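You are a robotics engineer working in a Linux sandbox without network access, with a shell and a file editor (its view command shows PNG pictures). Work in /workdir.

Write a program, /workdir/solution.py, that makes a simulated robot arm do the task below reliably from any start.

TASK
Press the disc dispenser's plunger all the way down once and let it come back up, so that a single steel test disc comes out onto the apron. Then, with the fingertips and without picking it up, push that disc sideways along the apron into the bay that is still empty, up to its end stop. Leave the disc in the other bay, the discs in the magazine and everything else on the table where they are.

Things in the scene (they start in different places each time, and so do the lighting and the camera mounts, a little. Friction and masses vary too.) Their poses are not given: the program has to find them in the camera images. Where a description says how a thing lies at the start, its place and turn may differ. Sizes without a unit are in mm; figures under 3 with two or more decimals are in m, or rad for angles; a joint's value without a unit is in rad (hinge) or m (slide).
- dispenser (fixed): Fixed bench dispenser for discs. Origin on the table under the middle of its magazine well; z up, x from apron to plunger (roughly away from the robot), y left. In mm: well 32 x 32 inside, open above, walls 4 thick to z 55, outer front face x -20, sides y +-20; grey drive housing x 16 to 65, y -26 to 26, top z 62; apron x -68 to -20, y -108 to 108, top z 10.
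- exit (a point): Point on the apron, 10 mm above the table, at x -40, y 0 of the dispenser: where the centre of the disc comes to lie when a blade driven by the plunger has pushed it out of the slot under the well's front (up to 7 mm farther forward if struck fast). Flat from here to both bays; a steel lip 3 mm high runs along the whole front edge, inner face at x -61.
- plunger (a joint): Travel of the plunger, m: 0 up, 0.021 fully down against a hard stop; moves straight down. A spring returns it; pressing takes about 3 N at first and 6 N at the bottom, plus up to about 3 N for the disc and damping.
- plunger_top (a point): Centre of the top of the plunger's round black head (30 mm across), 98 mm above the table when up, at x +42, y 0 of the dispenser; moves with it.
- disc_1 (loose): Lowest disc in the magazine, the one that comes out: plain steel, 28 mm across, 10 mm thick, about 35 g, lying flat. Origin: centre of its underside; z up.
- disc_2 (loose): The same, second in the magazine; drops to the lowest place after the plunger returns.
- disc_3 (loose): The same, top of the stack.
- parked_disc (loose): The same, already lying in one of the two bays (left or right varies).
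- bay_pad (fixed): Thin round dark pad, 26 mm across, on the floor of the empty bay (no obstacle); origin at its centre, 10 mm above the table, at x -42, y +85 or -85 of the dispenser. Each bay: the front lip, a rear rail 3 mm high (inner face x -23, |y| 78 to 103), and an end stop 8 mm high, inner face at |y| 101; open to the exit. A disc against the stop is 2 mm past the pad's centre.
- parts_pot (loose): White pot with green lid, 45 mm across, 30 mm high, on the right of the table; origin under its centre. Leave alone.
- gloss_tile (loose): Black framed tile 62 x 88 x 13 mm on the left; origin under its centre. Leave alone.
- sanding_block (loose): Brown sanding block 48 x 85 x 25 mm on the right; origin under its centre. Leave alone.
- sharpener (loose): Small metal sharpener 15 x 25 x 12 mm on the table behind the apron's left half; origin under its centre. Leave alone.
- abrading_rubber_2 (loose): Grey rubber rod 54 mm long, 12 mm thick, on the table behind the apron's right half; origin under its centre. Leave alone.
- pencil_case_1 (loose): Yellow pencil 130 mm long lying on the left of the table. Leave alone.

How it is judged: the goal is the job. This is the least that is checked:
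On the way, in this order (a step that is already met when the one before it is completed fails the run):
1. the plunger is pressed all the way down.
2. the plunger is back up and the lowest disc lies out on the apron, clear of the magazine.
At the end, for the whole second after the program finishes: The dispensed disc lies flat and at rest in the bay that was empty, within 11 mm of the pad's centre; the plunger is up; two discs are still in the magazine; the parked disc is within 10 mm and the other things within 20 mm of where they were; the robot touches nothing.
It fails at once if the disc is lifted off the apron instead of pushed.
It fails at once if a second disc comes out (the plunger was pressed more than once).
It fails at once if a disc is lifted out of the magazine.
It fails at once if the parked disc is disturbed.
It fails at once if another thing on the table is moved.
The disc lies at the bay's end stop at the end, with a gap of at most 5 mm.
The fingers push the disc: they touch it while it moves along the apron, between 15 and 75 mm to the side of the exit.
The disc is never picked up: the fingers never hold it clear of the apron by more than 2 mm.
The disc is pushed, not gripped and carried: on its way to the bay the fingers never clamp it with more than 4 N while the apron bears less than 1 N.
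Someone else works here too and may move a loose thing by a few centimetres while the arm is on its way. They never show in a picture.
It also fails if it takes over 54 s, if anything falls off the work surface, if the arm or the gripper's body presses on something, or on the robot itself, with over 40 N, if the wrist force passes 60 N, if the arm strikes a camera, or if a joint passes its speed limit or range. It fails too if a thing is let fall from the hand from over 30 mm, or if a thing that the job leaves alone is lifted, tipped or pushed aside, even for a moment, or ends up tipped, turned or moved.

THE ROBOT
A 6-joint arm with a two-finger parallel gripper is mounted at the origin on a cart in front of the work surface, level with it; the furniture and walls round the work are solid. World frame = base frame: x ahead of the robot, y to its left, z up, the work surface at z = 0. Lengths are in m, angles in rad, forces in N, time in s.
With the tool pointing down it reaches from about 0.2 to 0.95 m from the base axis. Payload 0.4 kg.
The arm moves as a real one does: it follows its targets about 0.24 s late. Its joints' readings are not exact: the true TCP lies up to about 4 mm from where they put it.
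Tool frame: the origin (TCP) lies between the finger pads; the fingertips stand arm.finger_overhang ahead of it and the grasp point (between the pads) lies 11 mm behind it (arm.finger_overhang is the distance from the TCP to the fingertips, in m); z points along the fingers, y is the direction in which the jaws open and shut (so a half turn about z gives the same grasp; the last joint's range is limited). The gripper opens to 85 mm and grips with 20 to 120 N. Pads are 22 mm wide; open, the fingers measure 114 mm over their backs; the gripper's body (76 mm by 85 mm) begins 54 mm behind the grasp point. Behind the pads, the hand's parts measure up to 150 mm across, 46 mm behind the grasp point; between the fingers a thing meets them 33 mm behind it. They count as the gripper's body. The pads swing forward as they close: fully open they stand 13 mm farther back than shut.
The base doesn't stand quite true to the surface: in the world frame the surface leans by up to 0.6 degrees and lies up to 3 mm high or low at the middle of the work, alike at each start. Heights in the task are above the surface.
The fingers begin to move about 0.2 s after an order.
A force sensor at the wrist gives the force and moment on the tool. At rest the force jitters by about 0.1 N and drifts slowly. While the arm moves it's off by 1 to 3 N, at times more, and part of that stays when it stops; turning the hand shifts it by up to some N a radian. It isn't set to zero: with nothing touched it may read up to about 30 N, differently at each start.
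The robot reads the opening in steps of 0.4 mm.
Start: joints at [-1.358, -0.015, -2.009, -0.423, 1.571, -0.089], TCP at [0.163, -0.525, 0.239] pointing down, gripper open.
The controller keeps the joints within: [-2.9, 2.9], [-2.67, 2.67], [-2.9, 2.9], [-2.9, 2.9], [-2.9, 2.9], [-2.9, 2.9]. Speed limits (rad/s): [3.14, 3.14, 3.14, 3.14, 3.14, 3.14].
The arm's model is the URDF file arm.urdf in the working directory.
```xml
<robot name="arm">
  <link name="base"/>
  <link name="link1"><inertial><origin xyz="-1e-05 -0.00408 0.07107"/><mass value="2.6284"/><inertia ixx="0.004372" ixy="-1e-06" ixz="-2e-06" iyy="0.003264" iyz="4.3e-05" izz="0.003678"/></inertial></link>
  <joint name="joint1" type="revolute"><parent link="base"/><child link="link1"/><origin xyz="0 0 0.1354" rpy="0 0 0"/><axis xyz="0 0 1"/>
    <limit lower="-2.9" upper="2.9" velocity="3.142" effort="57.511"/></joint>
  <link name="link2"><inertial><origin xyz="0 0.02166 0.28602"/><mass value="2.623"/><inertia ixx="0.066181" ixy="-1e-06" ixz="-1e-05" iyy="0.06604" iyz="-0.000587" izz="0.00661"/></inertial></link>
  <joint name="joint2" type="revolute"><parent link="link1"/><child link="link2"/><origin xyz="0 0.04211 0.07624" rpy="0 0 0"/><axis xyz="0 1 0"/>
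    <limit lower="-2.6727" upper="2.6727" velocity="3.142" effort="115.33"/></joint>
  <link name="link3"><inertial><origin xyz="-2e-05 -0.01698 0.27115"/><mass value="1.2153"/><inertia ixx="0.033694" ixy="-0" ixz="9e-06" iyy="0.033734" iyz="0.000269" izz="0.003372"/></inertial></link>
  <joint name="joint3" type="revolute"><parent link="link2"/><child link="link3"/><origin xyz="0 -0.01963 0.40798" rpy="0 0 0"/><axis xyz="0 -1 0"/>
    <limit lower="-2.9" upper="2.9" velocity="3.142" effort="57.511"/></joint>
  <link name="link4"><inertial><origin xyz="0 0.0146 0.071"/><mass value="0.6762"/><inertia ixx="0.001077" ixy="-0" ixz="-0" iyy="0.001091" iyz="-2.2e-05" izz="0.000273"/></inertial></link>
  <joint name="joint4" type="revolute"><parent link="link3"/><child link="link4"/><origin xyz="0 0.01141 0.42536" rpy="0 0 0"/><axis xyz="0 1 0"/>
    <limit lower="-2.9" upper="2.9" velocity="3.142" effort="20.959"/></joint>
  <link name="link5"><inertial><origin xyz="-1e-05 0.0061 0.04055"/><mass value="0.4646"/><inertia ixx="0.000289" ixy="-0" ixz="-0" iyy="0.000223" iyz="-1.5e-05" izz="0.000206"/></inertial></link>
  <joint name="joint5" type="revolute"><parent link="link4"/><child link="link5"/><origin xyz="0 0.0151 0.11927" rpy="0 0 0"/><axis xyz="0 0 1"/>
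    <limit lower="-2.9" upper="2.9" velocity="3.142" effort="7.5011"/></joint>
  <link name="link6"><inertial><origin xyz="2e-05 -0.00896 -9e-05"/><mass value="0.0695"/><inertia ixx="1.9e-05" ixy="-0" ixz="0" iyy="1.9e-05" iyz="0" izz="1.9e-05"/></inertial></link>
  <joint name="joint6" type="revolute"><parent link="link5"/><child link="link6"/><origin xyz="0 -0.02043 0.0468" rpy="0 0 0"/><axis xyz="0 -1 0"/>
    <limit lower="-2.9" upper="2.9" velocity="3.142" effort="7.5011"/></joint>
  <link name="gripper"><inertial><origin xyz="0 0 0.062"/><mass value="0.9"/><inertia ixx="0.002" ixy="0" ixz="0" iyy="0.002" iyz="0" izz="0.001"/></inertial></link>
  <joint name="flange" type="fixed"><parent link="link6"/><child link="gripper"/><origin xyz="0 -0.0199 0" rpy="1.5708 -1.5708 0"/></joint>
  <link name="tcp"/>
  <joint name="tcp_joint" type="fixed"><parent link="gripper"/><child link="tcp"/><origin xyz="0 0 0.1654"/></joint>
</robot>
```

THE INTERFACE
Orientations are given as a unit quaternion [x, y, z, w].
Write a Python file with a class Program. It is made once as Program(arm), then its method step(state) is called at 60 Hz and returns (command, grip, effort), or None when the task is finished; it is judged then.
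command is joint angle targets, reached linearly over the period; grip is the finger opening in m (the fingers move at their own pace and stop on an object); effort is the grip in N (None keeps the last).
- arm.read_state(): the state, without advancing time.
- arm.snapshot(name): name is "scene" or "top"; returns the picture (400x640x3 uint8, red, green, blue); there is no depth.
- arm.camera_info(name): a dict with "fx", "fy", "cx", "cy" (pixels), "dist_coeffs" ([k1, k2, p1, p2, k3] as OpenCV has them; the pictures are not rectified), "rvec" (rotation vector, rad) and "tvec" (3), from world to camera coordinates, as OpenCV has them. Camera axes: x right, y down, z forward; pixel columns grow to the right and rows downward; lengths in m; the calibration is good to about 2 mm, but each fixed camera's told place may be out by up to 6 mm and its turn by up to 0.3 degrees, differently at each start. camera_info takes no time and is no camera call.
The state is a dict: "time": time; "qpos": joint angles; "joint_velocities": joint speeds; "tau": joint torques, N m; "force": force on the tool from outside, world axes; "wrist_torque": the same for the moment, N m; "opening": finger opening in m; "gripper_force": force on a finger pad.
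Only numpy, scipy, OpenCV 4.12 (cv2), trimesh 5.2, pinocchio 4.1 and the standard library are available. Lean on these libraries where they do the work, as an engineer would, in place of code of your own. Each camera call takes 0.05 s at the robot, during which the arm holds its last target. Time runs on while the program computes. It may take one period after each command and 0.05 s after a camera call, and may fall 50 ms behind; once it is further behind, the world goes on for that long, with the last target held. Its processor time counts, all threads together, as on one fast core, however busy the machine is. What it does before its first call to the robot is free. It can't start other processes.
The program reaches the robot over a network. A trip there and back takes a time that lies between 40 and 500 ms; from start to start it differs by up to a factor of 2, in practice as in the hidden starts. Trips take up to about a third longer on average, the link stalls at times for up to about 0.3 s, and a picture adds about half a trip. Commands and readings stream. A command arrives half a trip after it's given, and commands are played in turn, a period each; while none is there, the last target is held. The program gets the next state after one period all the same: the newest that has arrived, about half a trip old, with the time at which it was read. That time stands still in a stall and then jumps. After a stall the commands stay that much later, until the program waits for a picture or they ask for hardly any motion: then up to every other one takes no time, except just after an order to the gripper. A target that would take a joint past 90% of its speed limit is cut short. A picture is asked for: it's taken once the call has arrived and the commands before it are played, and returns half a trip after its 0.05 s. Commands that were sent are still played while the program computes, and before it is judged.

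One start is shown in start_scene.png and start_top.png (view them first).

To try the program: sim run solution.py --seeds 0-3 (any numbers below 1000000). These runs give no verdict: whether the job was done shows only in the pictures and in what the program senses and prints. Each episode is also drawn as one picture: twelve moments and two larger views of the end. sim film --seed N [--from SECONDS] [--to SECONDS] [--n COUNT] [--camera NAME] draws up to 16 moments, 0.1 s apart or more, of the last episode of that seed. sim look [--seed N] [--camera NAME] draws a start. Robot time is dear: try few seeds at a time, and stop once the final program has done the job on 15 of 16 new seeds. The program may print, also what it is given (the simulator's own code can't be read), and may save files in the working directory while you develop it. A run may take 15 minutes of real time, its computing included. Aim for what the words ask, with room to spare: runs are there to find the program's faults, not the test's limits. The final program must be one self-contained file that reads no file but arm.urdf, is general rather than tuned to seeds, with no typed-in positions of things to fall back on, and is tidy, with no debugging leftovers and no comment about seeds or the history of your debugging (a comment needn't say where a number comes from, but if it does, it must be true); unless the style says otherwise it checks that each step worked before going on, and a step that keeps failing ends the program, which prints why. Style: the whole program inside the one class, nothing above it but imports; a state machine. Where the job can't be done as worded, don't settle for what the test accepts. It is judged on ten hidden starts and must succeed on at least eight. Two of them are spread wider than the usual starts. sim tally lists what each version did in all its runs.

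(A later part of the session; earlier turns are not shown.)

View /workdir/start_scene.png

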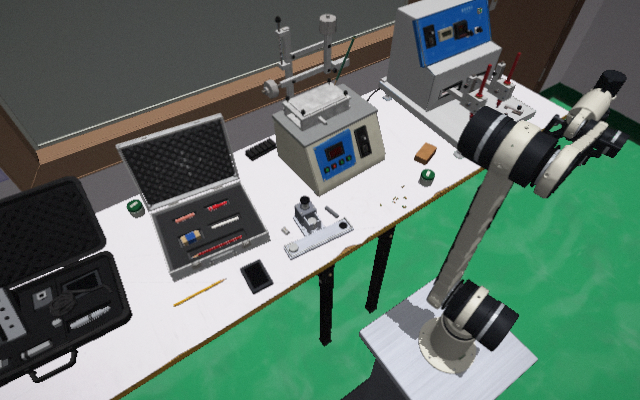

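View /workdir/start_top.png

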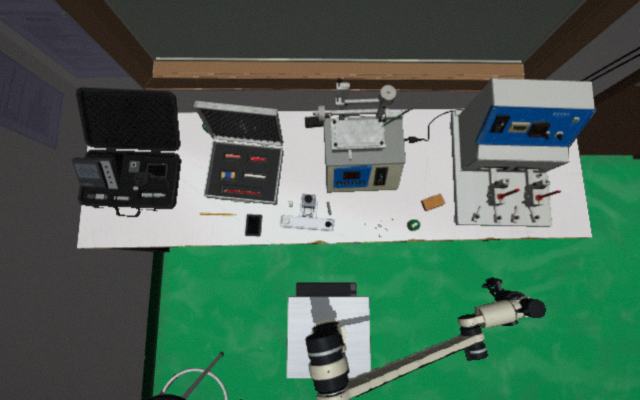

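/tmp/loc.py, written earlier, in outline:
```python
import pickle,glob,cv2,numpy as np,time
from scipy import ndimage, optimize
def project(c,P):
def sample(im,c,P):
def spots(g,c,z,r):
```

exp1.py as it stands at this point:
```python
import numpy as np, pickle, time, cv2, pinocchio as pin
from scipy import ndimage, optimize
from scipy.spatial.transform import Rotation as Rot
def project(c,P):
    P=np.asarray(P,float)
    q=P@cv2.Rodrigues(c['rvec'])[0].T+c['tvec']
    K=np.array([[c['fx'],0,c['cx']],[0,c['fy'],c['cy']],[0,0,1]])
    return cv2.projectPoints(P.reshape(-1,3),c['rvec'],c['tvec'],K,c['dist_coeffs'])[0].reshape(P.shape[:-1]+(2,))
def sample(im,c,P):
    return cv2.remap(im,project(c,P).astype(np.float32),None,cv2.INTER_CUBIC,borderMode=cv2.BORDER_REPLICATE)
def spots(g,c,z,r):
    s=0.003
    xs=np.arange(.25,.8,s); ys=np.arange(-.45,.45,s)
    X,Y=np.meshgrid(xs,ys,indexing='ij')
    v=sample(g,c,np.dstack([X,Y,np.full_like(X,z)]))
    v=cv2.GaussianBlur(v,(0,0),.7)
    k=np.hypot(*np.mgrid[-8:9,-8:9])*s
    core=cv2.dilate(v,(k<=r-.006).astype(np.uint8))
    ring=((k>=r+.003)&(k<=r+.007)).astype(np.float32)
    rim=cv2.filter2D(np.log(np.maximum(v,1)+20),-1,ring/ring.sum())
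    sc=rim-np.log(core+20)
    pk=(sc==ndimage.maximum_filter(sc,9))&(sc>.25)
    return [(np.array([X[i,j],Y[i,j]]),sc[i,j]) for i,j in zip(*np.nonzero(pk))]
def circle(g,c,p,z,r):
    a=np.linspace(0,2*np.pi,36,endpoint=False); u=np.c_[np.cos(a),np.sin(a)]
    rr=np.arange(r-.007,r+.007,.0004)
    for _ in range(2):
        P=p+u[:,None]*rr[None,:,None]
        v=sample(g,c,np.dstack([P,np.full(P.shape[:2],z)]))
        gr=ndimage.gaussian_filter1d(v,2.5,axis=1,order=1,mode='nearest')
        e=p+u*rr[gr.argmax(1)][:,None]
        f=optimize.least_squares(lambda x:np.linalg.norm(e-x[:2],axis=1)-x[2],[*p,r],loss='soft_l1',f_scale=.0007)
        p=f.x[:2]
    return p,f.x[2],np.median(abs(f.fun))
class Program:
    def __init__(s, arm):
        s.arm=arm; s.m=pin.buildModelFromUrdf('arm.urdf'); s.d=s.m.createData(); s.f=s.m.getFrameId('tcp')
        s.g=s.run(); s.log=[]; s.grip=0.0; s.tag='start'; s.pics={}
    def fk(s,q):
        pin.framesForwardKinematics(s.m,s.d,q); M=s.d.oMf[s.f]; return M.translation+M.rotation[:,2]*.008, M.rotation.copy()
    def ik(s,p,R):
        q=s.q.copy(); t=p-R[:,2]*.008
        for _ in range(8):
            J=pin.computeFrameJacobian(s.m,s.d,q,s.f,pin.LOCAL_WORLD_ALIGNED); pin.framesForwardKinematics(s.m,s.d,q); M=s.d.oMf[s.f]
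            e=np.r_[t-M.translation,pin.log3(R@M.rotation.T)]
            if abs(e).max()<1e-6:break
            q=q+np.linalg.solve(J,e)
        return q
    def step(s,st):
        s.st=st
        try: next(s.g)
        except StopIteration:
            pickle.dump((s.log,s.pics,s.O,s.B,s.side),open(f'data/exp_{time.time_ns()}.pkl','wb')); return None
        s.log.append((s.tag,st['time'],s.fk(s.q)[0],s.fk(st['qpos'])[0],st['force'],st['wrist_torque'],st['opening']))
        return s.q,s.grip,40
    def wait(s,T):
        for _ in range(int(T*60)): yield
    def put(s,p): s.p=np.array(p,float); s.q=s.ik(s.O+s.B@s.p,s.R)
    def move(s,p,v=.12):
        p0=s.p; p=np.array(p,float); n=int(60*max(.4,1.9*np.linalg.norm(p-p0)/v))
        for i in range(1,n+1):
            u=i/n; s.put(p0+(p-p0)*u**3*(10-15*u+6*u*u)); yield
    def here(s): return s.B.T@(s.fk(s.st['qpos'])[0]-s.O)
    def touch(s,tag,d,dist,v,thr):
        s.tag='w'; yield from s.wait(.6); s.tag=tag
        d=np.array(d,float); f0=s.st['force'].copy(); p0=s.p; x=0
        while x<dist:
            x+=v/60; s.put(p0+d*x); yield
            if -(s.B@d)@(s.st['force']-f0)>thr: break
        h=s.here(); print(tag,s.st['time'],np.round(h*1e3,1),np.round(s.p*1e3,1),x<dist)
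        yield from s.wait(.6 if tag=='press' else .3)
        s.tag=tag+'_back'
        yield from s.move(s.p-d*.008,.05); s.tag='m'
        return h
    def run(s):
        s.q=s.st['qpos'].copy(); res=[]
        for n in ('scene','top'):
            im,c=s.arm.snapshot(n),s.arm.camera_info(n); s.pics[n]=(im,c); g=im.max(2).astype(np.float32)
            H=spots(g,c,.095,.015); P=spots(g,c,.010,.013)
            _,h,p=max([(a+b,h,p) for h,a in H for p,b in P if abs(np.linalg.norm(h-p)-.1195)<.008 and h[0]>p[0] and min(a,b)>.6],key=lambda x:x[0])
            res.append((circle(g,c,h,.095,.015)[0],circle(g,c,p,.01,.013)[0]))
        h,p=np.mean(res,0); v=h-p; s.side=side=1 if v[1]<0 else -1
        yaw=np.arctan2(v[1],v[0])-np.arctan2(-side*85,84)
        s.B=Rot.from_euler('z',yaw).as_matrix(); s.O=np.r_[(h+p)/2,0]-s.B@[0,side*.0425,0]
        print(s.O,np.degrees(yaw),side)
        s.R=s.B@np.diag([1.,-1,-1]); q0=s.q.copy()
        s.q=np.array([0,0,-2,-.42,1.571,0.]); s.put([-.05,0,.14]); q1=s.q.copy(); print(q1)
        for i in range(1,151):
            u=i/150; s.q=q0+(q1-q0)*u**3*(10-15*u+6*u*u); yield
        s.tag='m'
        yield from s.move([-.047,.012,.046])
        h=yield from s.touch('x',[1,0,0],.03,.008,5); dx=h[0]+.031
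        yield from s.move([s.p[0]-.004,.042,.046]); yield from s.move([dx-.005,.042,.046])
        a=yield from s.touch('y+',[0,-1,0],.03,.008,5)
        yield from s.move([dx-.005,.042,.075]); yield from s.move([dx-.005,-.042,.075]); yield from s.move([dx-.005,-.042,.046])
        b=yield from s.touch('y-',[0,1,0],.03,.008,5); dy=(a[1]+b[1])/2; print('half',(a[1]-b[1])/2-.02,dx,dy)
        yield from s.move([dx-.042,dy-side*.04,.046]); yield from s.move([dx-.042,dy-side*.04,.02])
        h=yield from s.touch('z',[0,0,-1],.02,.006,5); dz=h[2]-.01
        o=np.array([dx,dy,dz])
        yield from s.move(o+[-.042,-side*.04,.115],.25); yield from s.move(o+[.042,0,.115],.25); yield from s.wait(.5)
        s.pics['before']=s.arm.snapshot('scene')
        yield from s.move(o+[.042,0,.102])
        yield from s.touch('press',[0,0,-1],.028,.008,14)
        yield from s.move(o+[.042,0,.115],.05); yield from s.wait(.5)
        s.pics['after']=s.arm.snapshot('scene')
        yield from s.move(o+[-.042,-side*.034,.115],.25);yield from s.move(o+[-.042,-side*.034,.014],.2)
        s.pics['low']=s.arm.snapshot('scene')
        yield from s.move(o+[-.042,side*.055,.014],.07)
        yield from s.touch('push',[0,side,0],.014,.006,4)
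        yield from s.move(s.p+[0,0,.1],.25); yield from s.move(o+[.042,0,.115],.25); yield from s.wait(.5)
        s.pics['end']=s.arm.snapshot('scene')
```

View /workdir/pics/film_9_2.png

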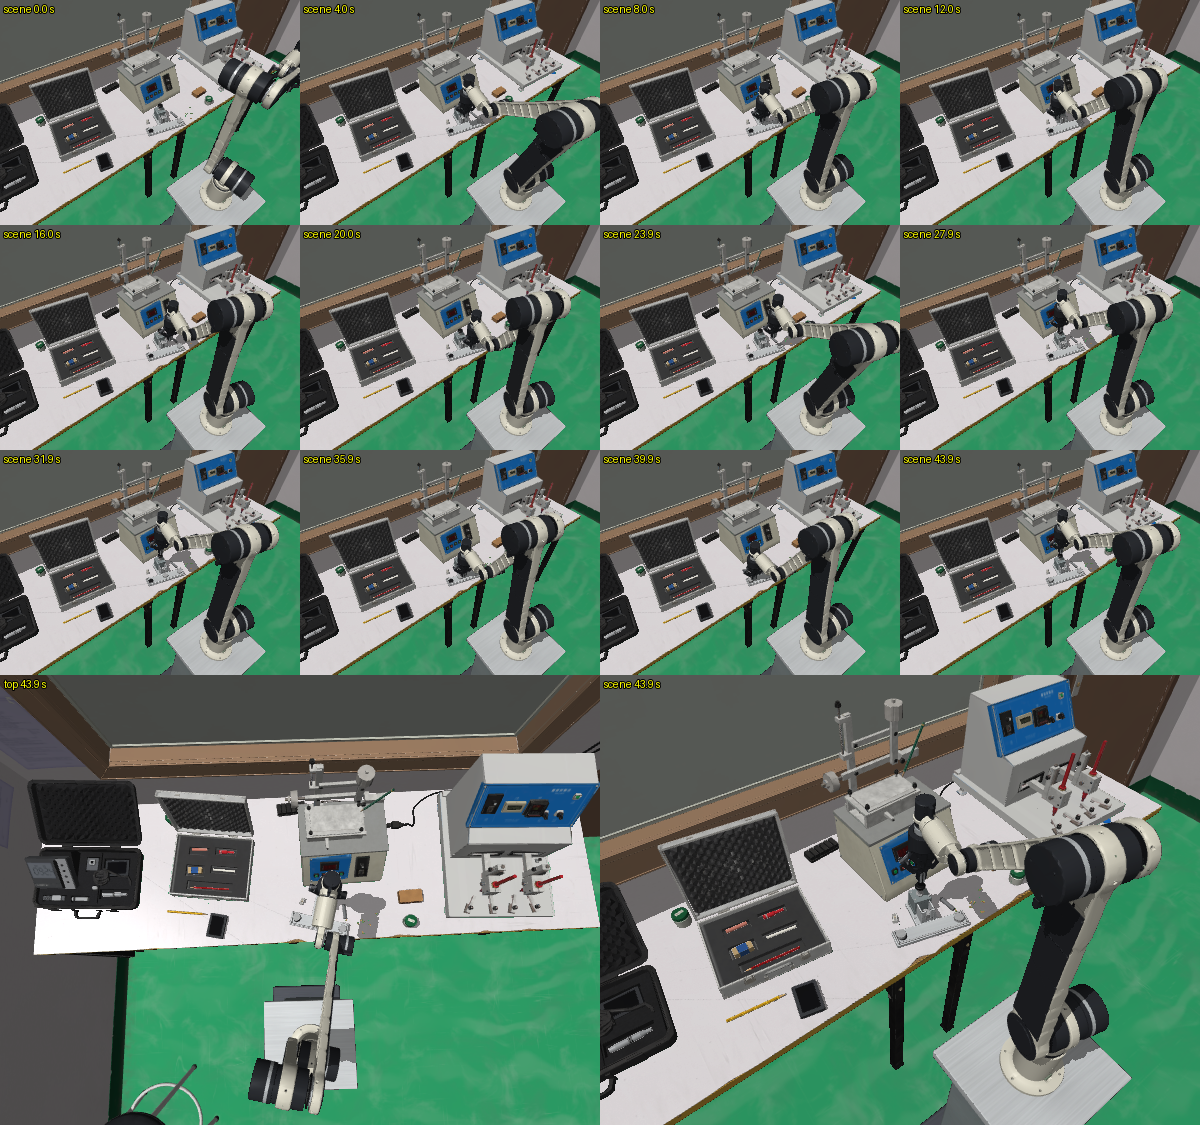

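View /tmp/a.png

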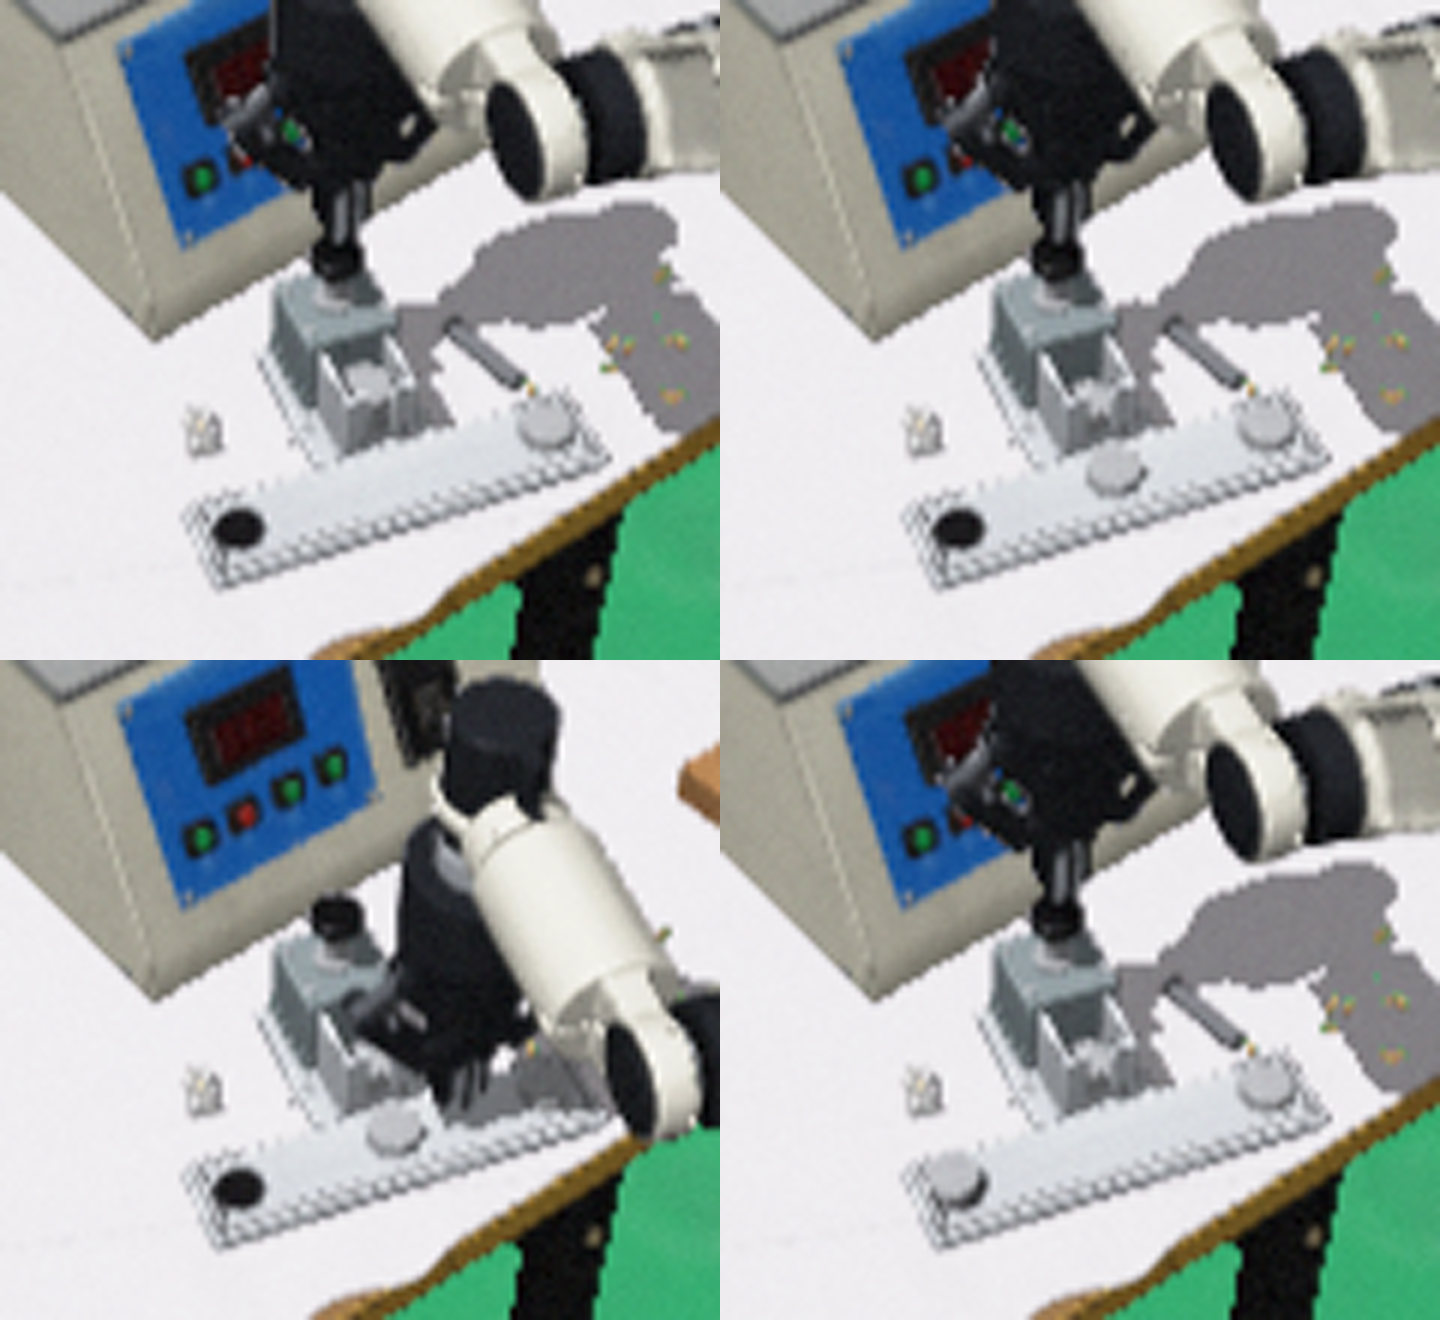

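```bash
cd /workdir; cat > /tmp/tq.py <<'E'
import pickle,glob,numpy as np,cv2
log,pics,O,B,side=pickle.load(open(sorted(glob.glob('data/exp*'))[-1],'rb'))
np.set_printoptions(precision=3,suppress=True,linewidth=200)
for tag in ('x','y+','y-','z','press','push'):
    L=[l for l in log if l[0] in(tag,tag+'_back')]
    F=np.array([l[4] for l in L])@B; T=np.array([l[5] for l in L])@B
    F-=F[:20].mean(0);T-=T[:20].mean(0); i=np.linalg.norm(F,axis=1).argmax()
    f=F[i-3:i+3].mean(0);t=T[i-3:i+3].mean(0)
    r=np.cross(f,t)/(f@f); u=f/np.linalg.norm(f)
    print(tag,f,t,'line',r*1e3,u,'twist',t@u)
    if tag[0]=='y' or tag=='push':
        for y in (.006,.012,.03):
            s=(-np.sign(f[1])*y-r[1])/u[1]; print('    ',(r+s*u)*1e3)
    if tag=='x': print('    ',(r+(.011-r[0])/u[0]*u)*1e3)
    if tag in('z','press'): print('    ',(r+(-.1734-r[2])/u[2]*u)*1e3)
E
python3 /tmp/tq.py; sim film --seed 2 --from 12.8 --to 18 --n 2 --camera scene;  sim film --seed 2 --from 12.8 --to 18 --n 2 --camera foo
```

```text
x [-21.787  -1.357  20.895] [-0.259  3.896 -0.031] line [-89.1    -6.672 -93.337] [-0.721 -0.045  0.691] twist -0.009974212928983494
     [  11.      -0.439 -189.338]
y+ [ 2.929  9.595 -3.312] [ 1.804 -0.522  0.022] line [ -13.605  -54.113 -168.799] [ 0.277  0.908 -0.314] twist 0.01871374440096145
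     [   1.08    -6.    -185.407]
     [  -0.752  -12.    -183.336]
     [  -6.245  -30.    -177.122]
y- [  0.357 -10.853   1.215] [-1.978 -0.1    0.02 ] line [  -0.819  -20.19  -180.096] [ 0.033 -0.993  0.111] twist 0.03706708801002788
     [  -1.68     6.    -183.029]
     [  -1.877   12.    -183.7  ]
     [  -2.469   30.    -185.716]
z [-21.111   1.081  33.011] [ 0.26   4.158 -0.023] line [-89.343   5.264 -57.307] [-0.539  0.028  0.842] twist -0.04436255263369957
     [ -15.101    1.462 -173.4  ]
press [-25.473  -0.626  30.559] [-0.115  4.865 -0.012] line [-93.906  -2.41  -78.328] [-0.64  -0.016  0.768] twist -0.01233924717104154
     [ -14.655   -0.462 -173.4  ]
push [-0.066 -3.841  0.313] [-0.644 -0.009 -0.005] line [   1.529  -13.606 -166.521] [-0.017 -0.997  0.081] twist 0.019615478021823556
     [   1.868    6.    -168.12 ]
     [   1.971   12.    -168.609]
     [   2.281   30.    -170.077]
picture: /workdir/pics/part_0_2.png
refused: cameras: scene, top
```

View /workdir/pics/part_0_2.png

```bash
cd /workdir; cat > /tmp/ov.py <<'E'
import pickle,glob,numpy as np,cv2,sys
sys.path.insert(0,'/tmp'); from loc import *
log,pics,O,B,side=pickle.load(open(sorted(glob.glob('data/exp*'))[-1],'rb'))
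c=pics['scene'][1]; g=pics['scene'][0].max(2).astype(np.float32)
p=circle(g,c,(O+B@[-.042,.085,0])[:2],.01,.013)[0]; O2=np.r_[p,0]-B@[-.042,.085,0]
u=project(c,O2[None])[0].astype(int)-[42,35]; S=12
def box(x0,x1,y0,y1,z0,z1):
    L=[]
    for z in(z0,z1): L.append([[x0,y0,z],[x1,y0,z],[x1,y1,z],[x0,y1,z],[x0,y0,z]])
    for x in(x0,x1):
        for y in(y0,y1): L.append([[x,y,z0],[x,y,z1]])
    return L
a=np.linspace(0,6.3,30); cir=lambda x,y,z,r:[np.c_[x+r*np.cos(a),y+r*np.sin(a),z+0*a]]
out=[]
for k in('before','end'):
  im=cv2.resize(pics[k][u[1]:u[1]+65,u[0]:u[0]+80,::-1],None,fx=S,fy=S,interpolation=cv2.INTER_CUBIC); raw=im.copy()
  for L in box(-20,16,-20,20,10,55)+box(16,65,-26,26,10,62)+box(-68,-20,-108,108,0,10)+cir(42,0,98,15)+cir(-42,87,20,14)+cir(-42,-87,20,14):
    q=(project(c,np.array(L)/1e3@B.T+O2)-u+.5)*S; cv2.polylines(im,[q.astype(np.int32)],False,(0,0,255),1)
  out.append(np.hstack([raw,im]))
cv2.imwrite('/tmp/a.png',np.vstack(out))
E
python3 /tmp/ov.py
```

View /tmp/a.png

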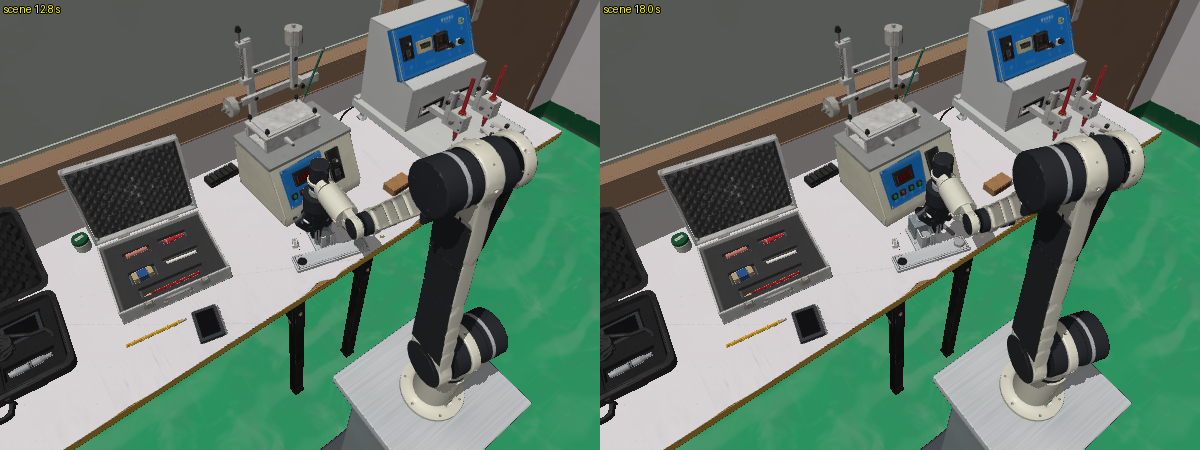

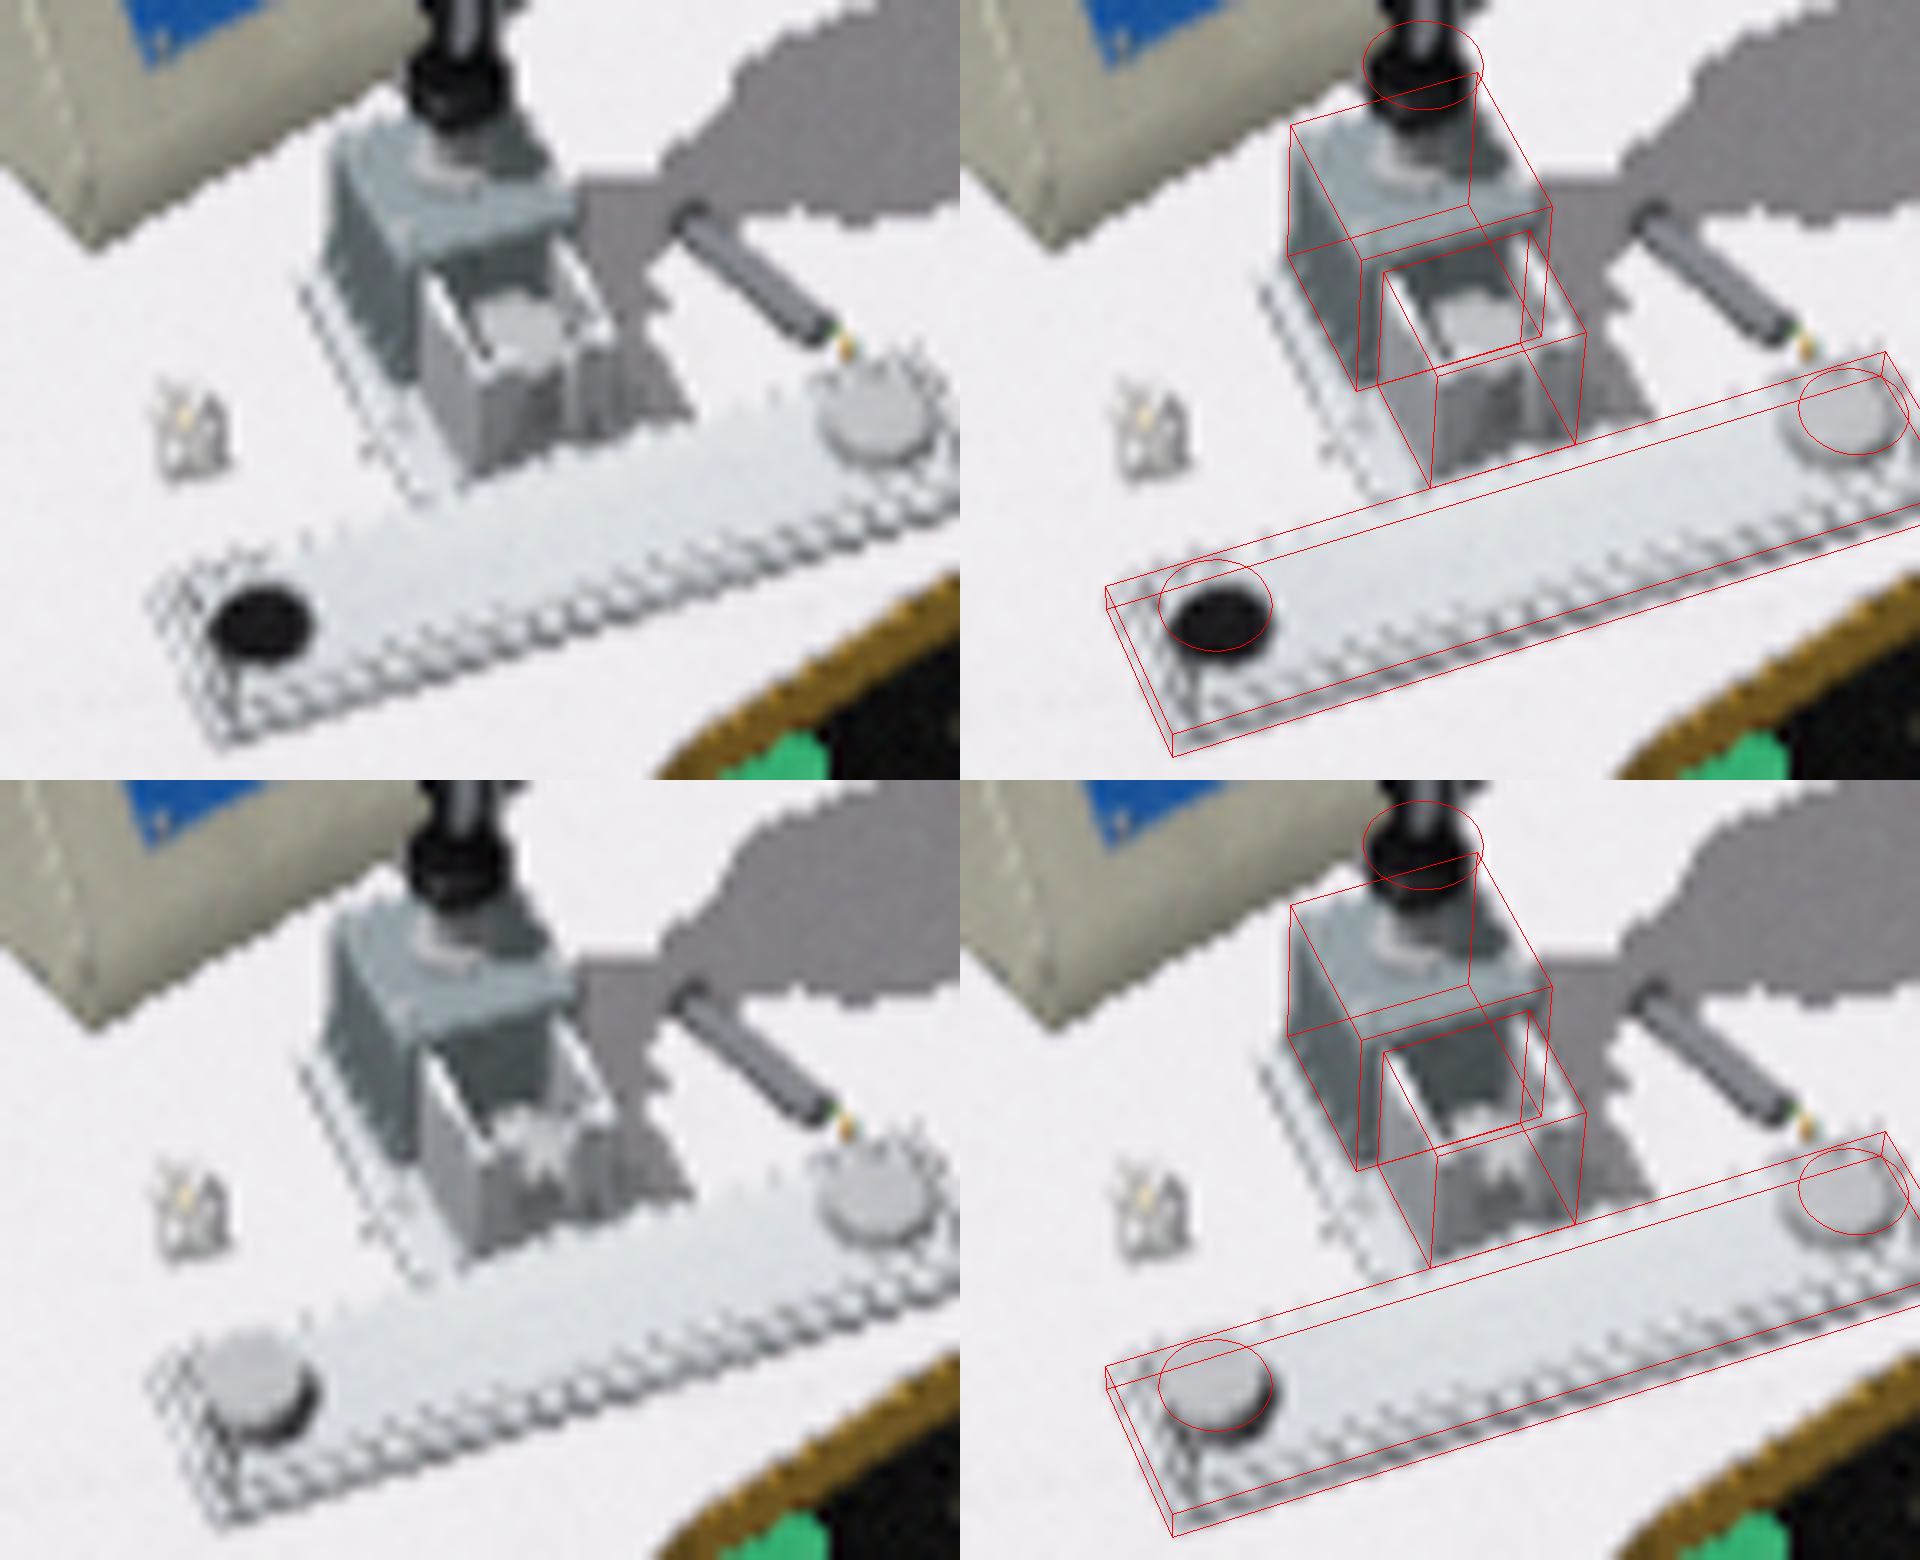

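```bash
cd /workdir; python3 - <<'E'
s=open('exp1.py').read()
s=s.replace("""        yield from s.wait(.6 if tag=='press' else .3)
        s.tag=tag+'_back'
        yield from s.move(s.p-d*.008,.05); s.tag='m'
""","""        s.tag=tag+'_back'; pk=0; s.put(s.p+d*((h-s.p)@d-.003))
        for _ in range(36):
            pk=max(pk,np.linalg.norm(s.st['force']-f0)); yield
        print('   peak',pk); s.tag='m'
""").replace("s.wait(.6); s.tag=tag","s.wait(.3); s.tag=tag")
i=s.index("        h=yield from s.touch('x'")
s=s[:i]+"""        yield from s.wait(.3)
        h=yield from s.touch('x',[1,0,0],.03,.005,3); dx=h[0]+.031
        for sg in (1,-1):
            yield from s.move([dx-.045,sg*.042,.051],.2); yield from s.move([dx-.005,sg*.042,.051],.2)
            for k,(x,z) in enumerate([(-.005,.051),(-.005,.046),(-.018,.046),(-.018,.036)]):
                if k: yield from s.move([dx+x,s.p[1]+sg*.003,z])
                yield from s.touch('y%d%d'%(sg,k),[0,-sg,0],.03,.008,3)
            yield from s.move([dx-.045,sg*.042,.046],.2)
"""
open('exp2.py','w').write(s)
E
sim run exp2.py --seeds 1-1
```

```text
seed 1: ran (34.66 s, 0.14 s of it while the program computed)
  peaks (forces smoothed over 0.04 s; joint_speed as a share of its limit): {'wrist_N': 15.71, 'joint_speed': 0.35}
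  printed:
    [0.45972503 0.10600952 0.        ] 15.310088842613423 1
    [ 0.10542536 -0.21311262 -2.43166175 -0.64775339  1.57079269 -0.16178977]
    x 9.0917 [-28.9  12.   45.9] [-26.9  12.   46. ] True
       peak 12.936076828467677
    y10 13.7583 [-2.7 22.1 51. ] [-2.9 18.3 51. ] True
       peak 6.4740713947159065
    y11 15.6417 [-2.9 27.7 46. ] [-2.9 23.4 46. ] True
       peak 7.590110221501815
    y12 18.2 [-15.9  27.6  46. ] [-15.9  23.5  46. ] True
       peak 6.8680915406897585
    y13 20.525 [-15.9  29.2  36. ] [-15.9  25.5  36. ] True
       peak 7.3711302216726775
    y-10 24.8583 [ -2.9 -31.   51. ] [ -2.9 -27.2  51. ] True
       peak 8.520700946660934
    y-11 27.425 [ -2.2 -35.   47.4] [ -2.9 -26.9  46. ] True
       peak 8.760458468056616
    y-12 29.775 [-16.  -36.6  46.1] [-15.9 -32.6  46. ] True
       peak 7.380623804332581
    y-13 32.2583 [-16.4 -38.2  35.6] [-15.9 -33.1  36. ] True
       peak 7.549076554223438
seed 1 drawn, picture: /workdir/pics/film_10_1.png
1 run
```

```bash
cd /workdir; cat > /tmp/yaw.py <<'E'
import pickle,glob,numpy as np,cv2,sys
sys.path.insert(0,'/tmp'); from loc import *
np.set_printoptions(precision=2,suppress=True)
for zh in(.095,.093,.091):
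  E=[];D=[]
  for f in sorted(glob.glob('data/cap*')):
    d=pickle.load(open(f,'rb')); ys=[];ds=[]
    for n in('top','scene'):
        im,c=d[n]; g=im.max(2).astype(np.float32)
        H=spots(g,c,zh,.015); P=spots(g,c,.010,.013)
        _,h,p=max([(min(a,b),h,p) for h,a in H for p,b in P if abs(np.linalg.norm(h-p)-.1195)<.008 and h[0]>p[0]],key=lambda x:x[0])
        h=circle(g,c,h,zh,.015)[0];p=circle(g,c,p,.01,.013)[0]; v=h-p; side=1 if v[1]<0 else -1
        ys.append(np.arctan2(v[1],v[0])-np.arctan2(-side*85,84)); ds.append(np.linalg.norm(v)*1e3)
    best=[]
    for a in ys[1]+np.radians(np.arange(-3,3,.05)):
        B=np.array([[np.cos(a),-np.sin(a)],[np.sin(a),np.cos(a)]])
        X,Y=np.meshgrid(np.arange(-.078,-.060,.0005),np.arange(-.095,.095,.002),indexing='ij')
        Q=(np.dstack([X,Y])-[-.042,side*.085])@B.T+p
        best.append((sample(g,c,np.dstack([Q,0*X+.005])).mean(1).var(),a))
    E.append(np.degrees(np.array(ys)-max(best)[1])); D.append(ds)
  E=np.array(E); print(zh,'err top/scene/mean\n',E.T,E.mean(1),'\nd',np.mean(D,0))
# instrument corners, from the start pictures
E
python3 /tmp/yaw.py
cat > /tmp/tri.py <<'E'
import pickle,glob,numpy as np,cv2,sys
sys.path.insert(0,'/tmp'); from loc import *
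d=pickle.load(open(sorted(glob.glob('data/cap*'))[4],'rb')); out=[]
for n in d:
    im,c=d[n]; u=project(c,np.array([[.62,-.05,.1]]))[0].astype(int)-[80,80]; S=6
    im=cv2.resize(im[u[1]:u[1]+160,u[0]:u[0]+160,::-1],None,fx=S,fy=S,interpolation=cv2.INTER_CUBIC)
    for x,z,col in((.57,0,(0,0,255)),(.60,.14,(0,255,0)),(.64,.14,(255,0,255))):
        q=(project(c,np.array([[x,.02,z],[x,-.25,z]]))-u+.5)*S; cv2.polylines(im,[q.astype(np.int32)],False,col,1)
    out.append(im)
cv2.imwrite('/tmp/a.png',np.hstack(out))
E
python3 /tmp/tri.py
```

View /tmp/a.png

```text
0.095 err top/scene/mean
 [[ 0.58  0.09  0.4  -0.52 -0.4   0.5  -0.26  0.62]
 [ 1.5   0.3   0.    0.55  0.6   0.4   0.05 -0.05]] [ 1.04  0.19  0.2   0.02  0.1   0.45 -0.1   0.28] 
d [118.46 117.36]
0.093 err top/scene/mean
 [[ 0.34  0.44  0.53 -0.8  -0.49  0.57 -0.06  0.68]
 [ 0.5   0.3   0.3  -0.4  -0.25  0.5   0.4   0.15]] [ 0.42  0.37  0.42 -0.6  -0.37  0.53  0.17  0.41] 
d [118.98 118.58]
0.091 err top/scene/mean
 [[ 0.13  0.61  0.6  -0.84 -0.79  0.7   0.04  0.79]
 [-0.45  0.3   0.55 -1.15 -1.15  0.65  0.65  0.4 ]] [-0.16  0.45  0.57 -0.99 -0.97  0.67  0.35  0.6 ] 
d [119.2  119.81]
```

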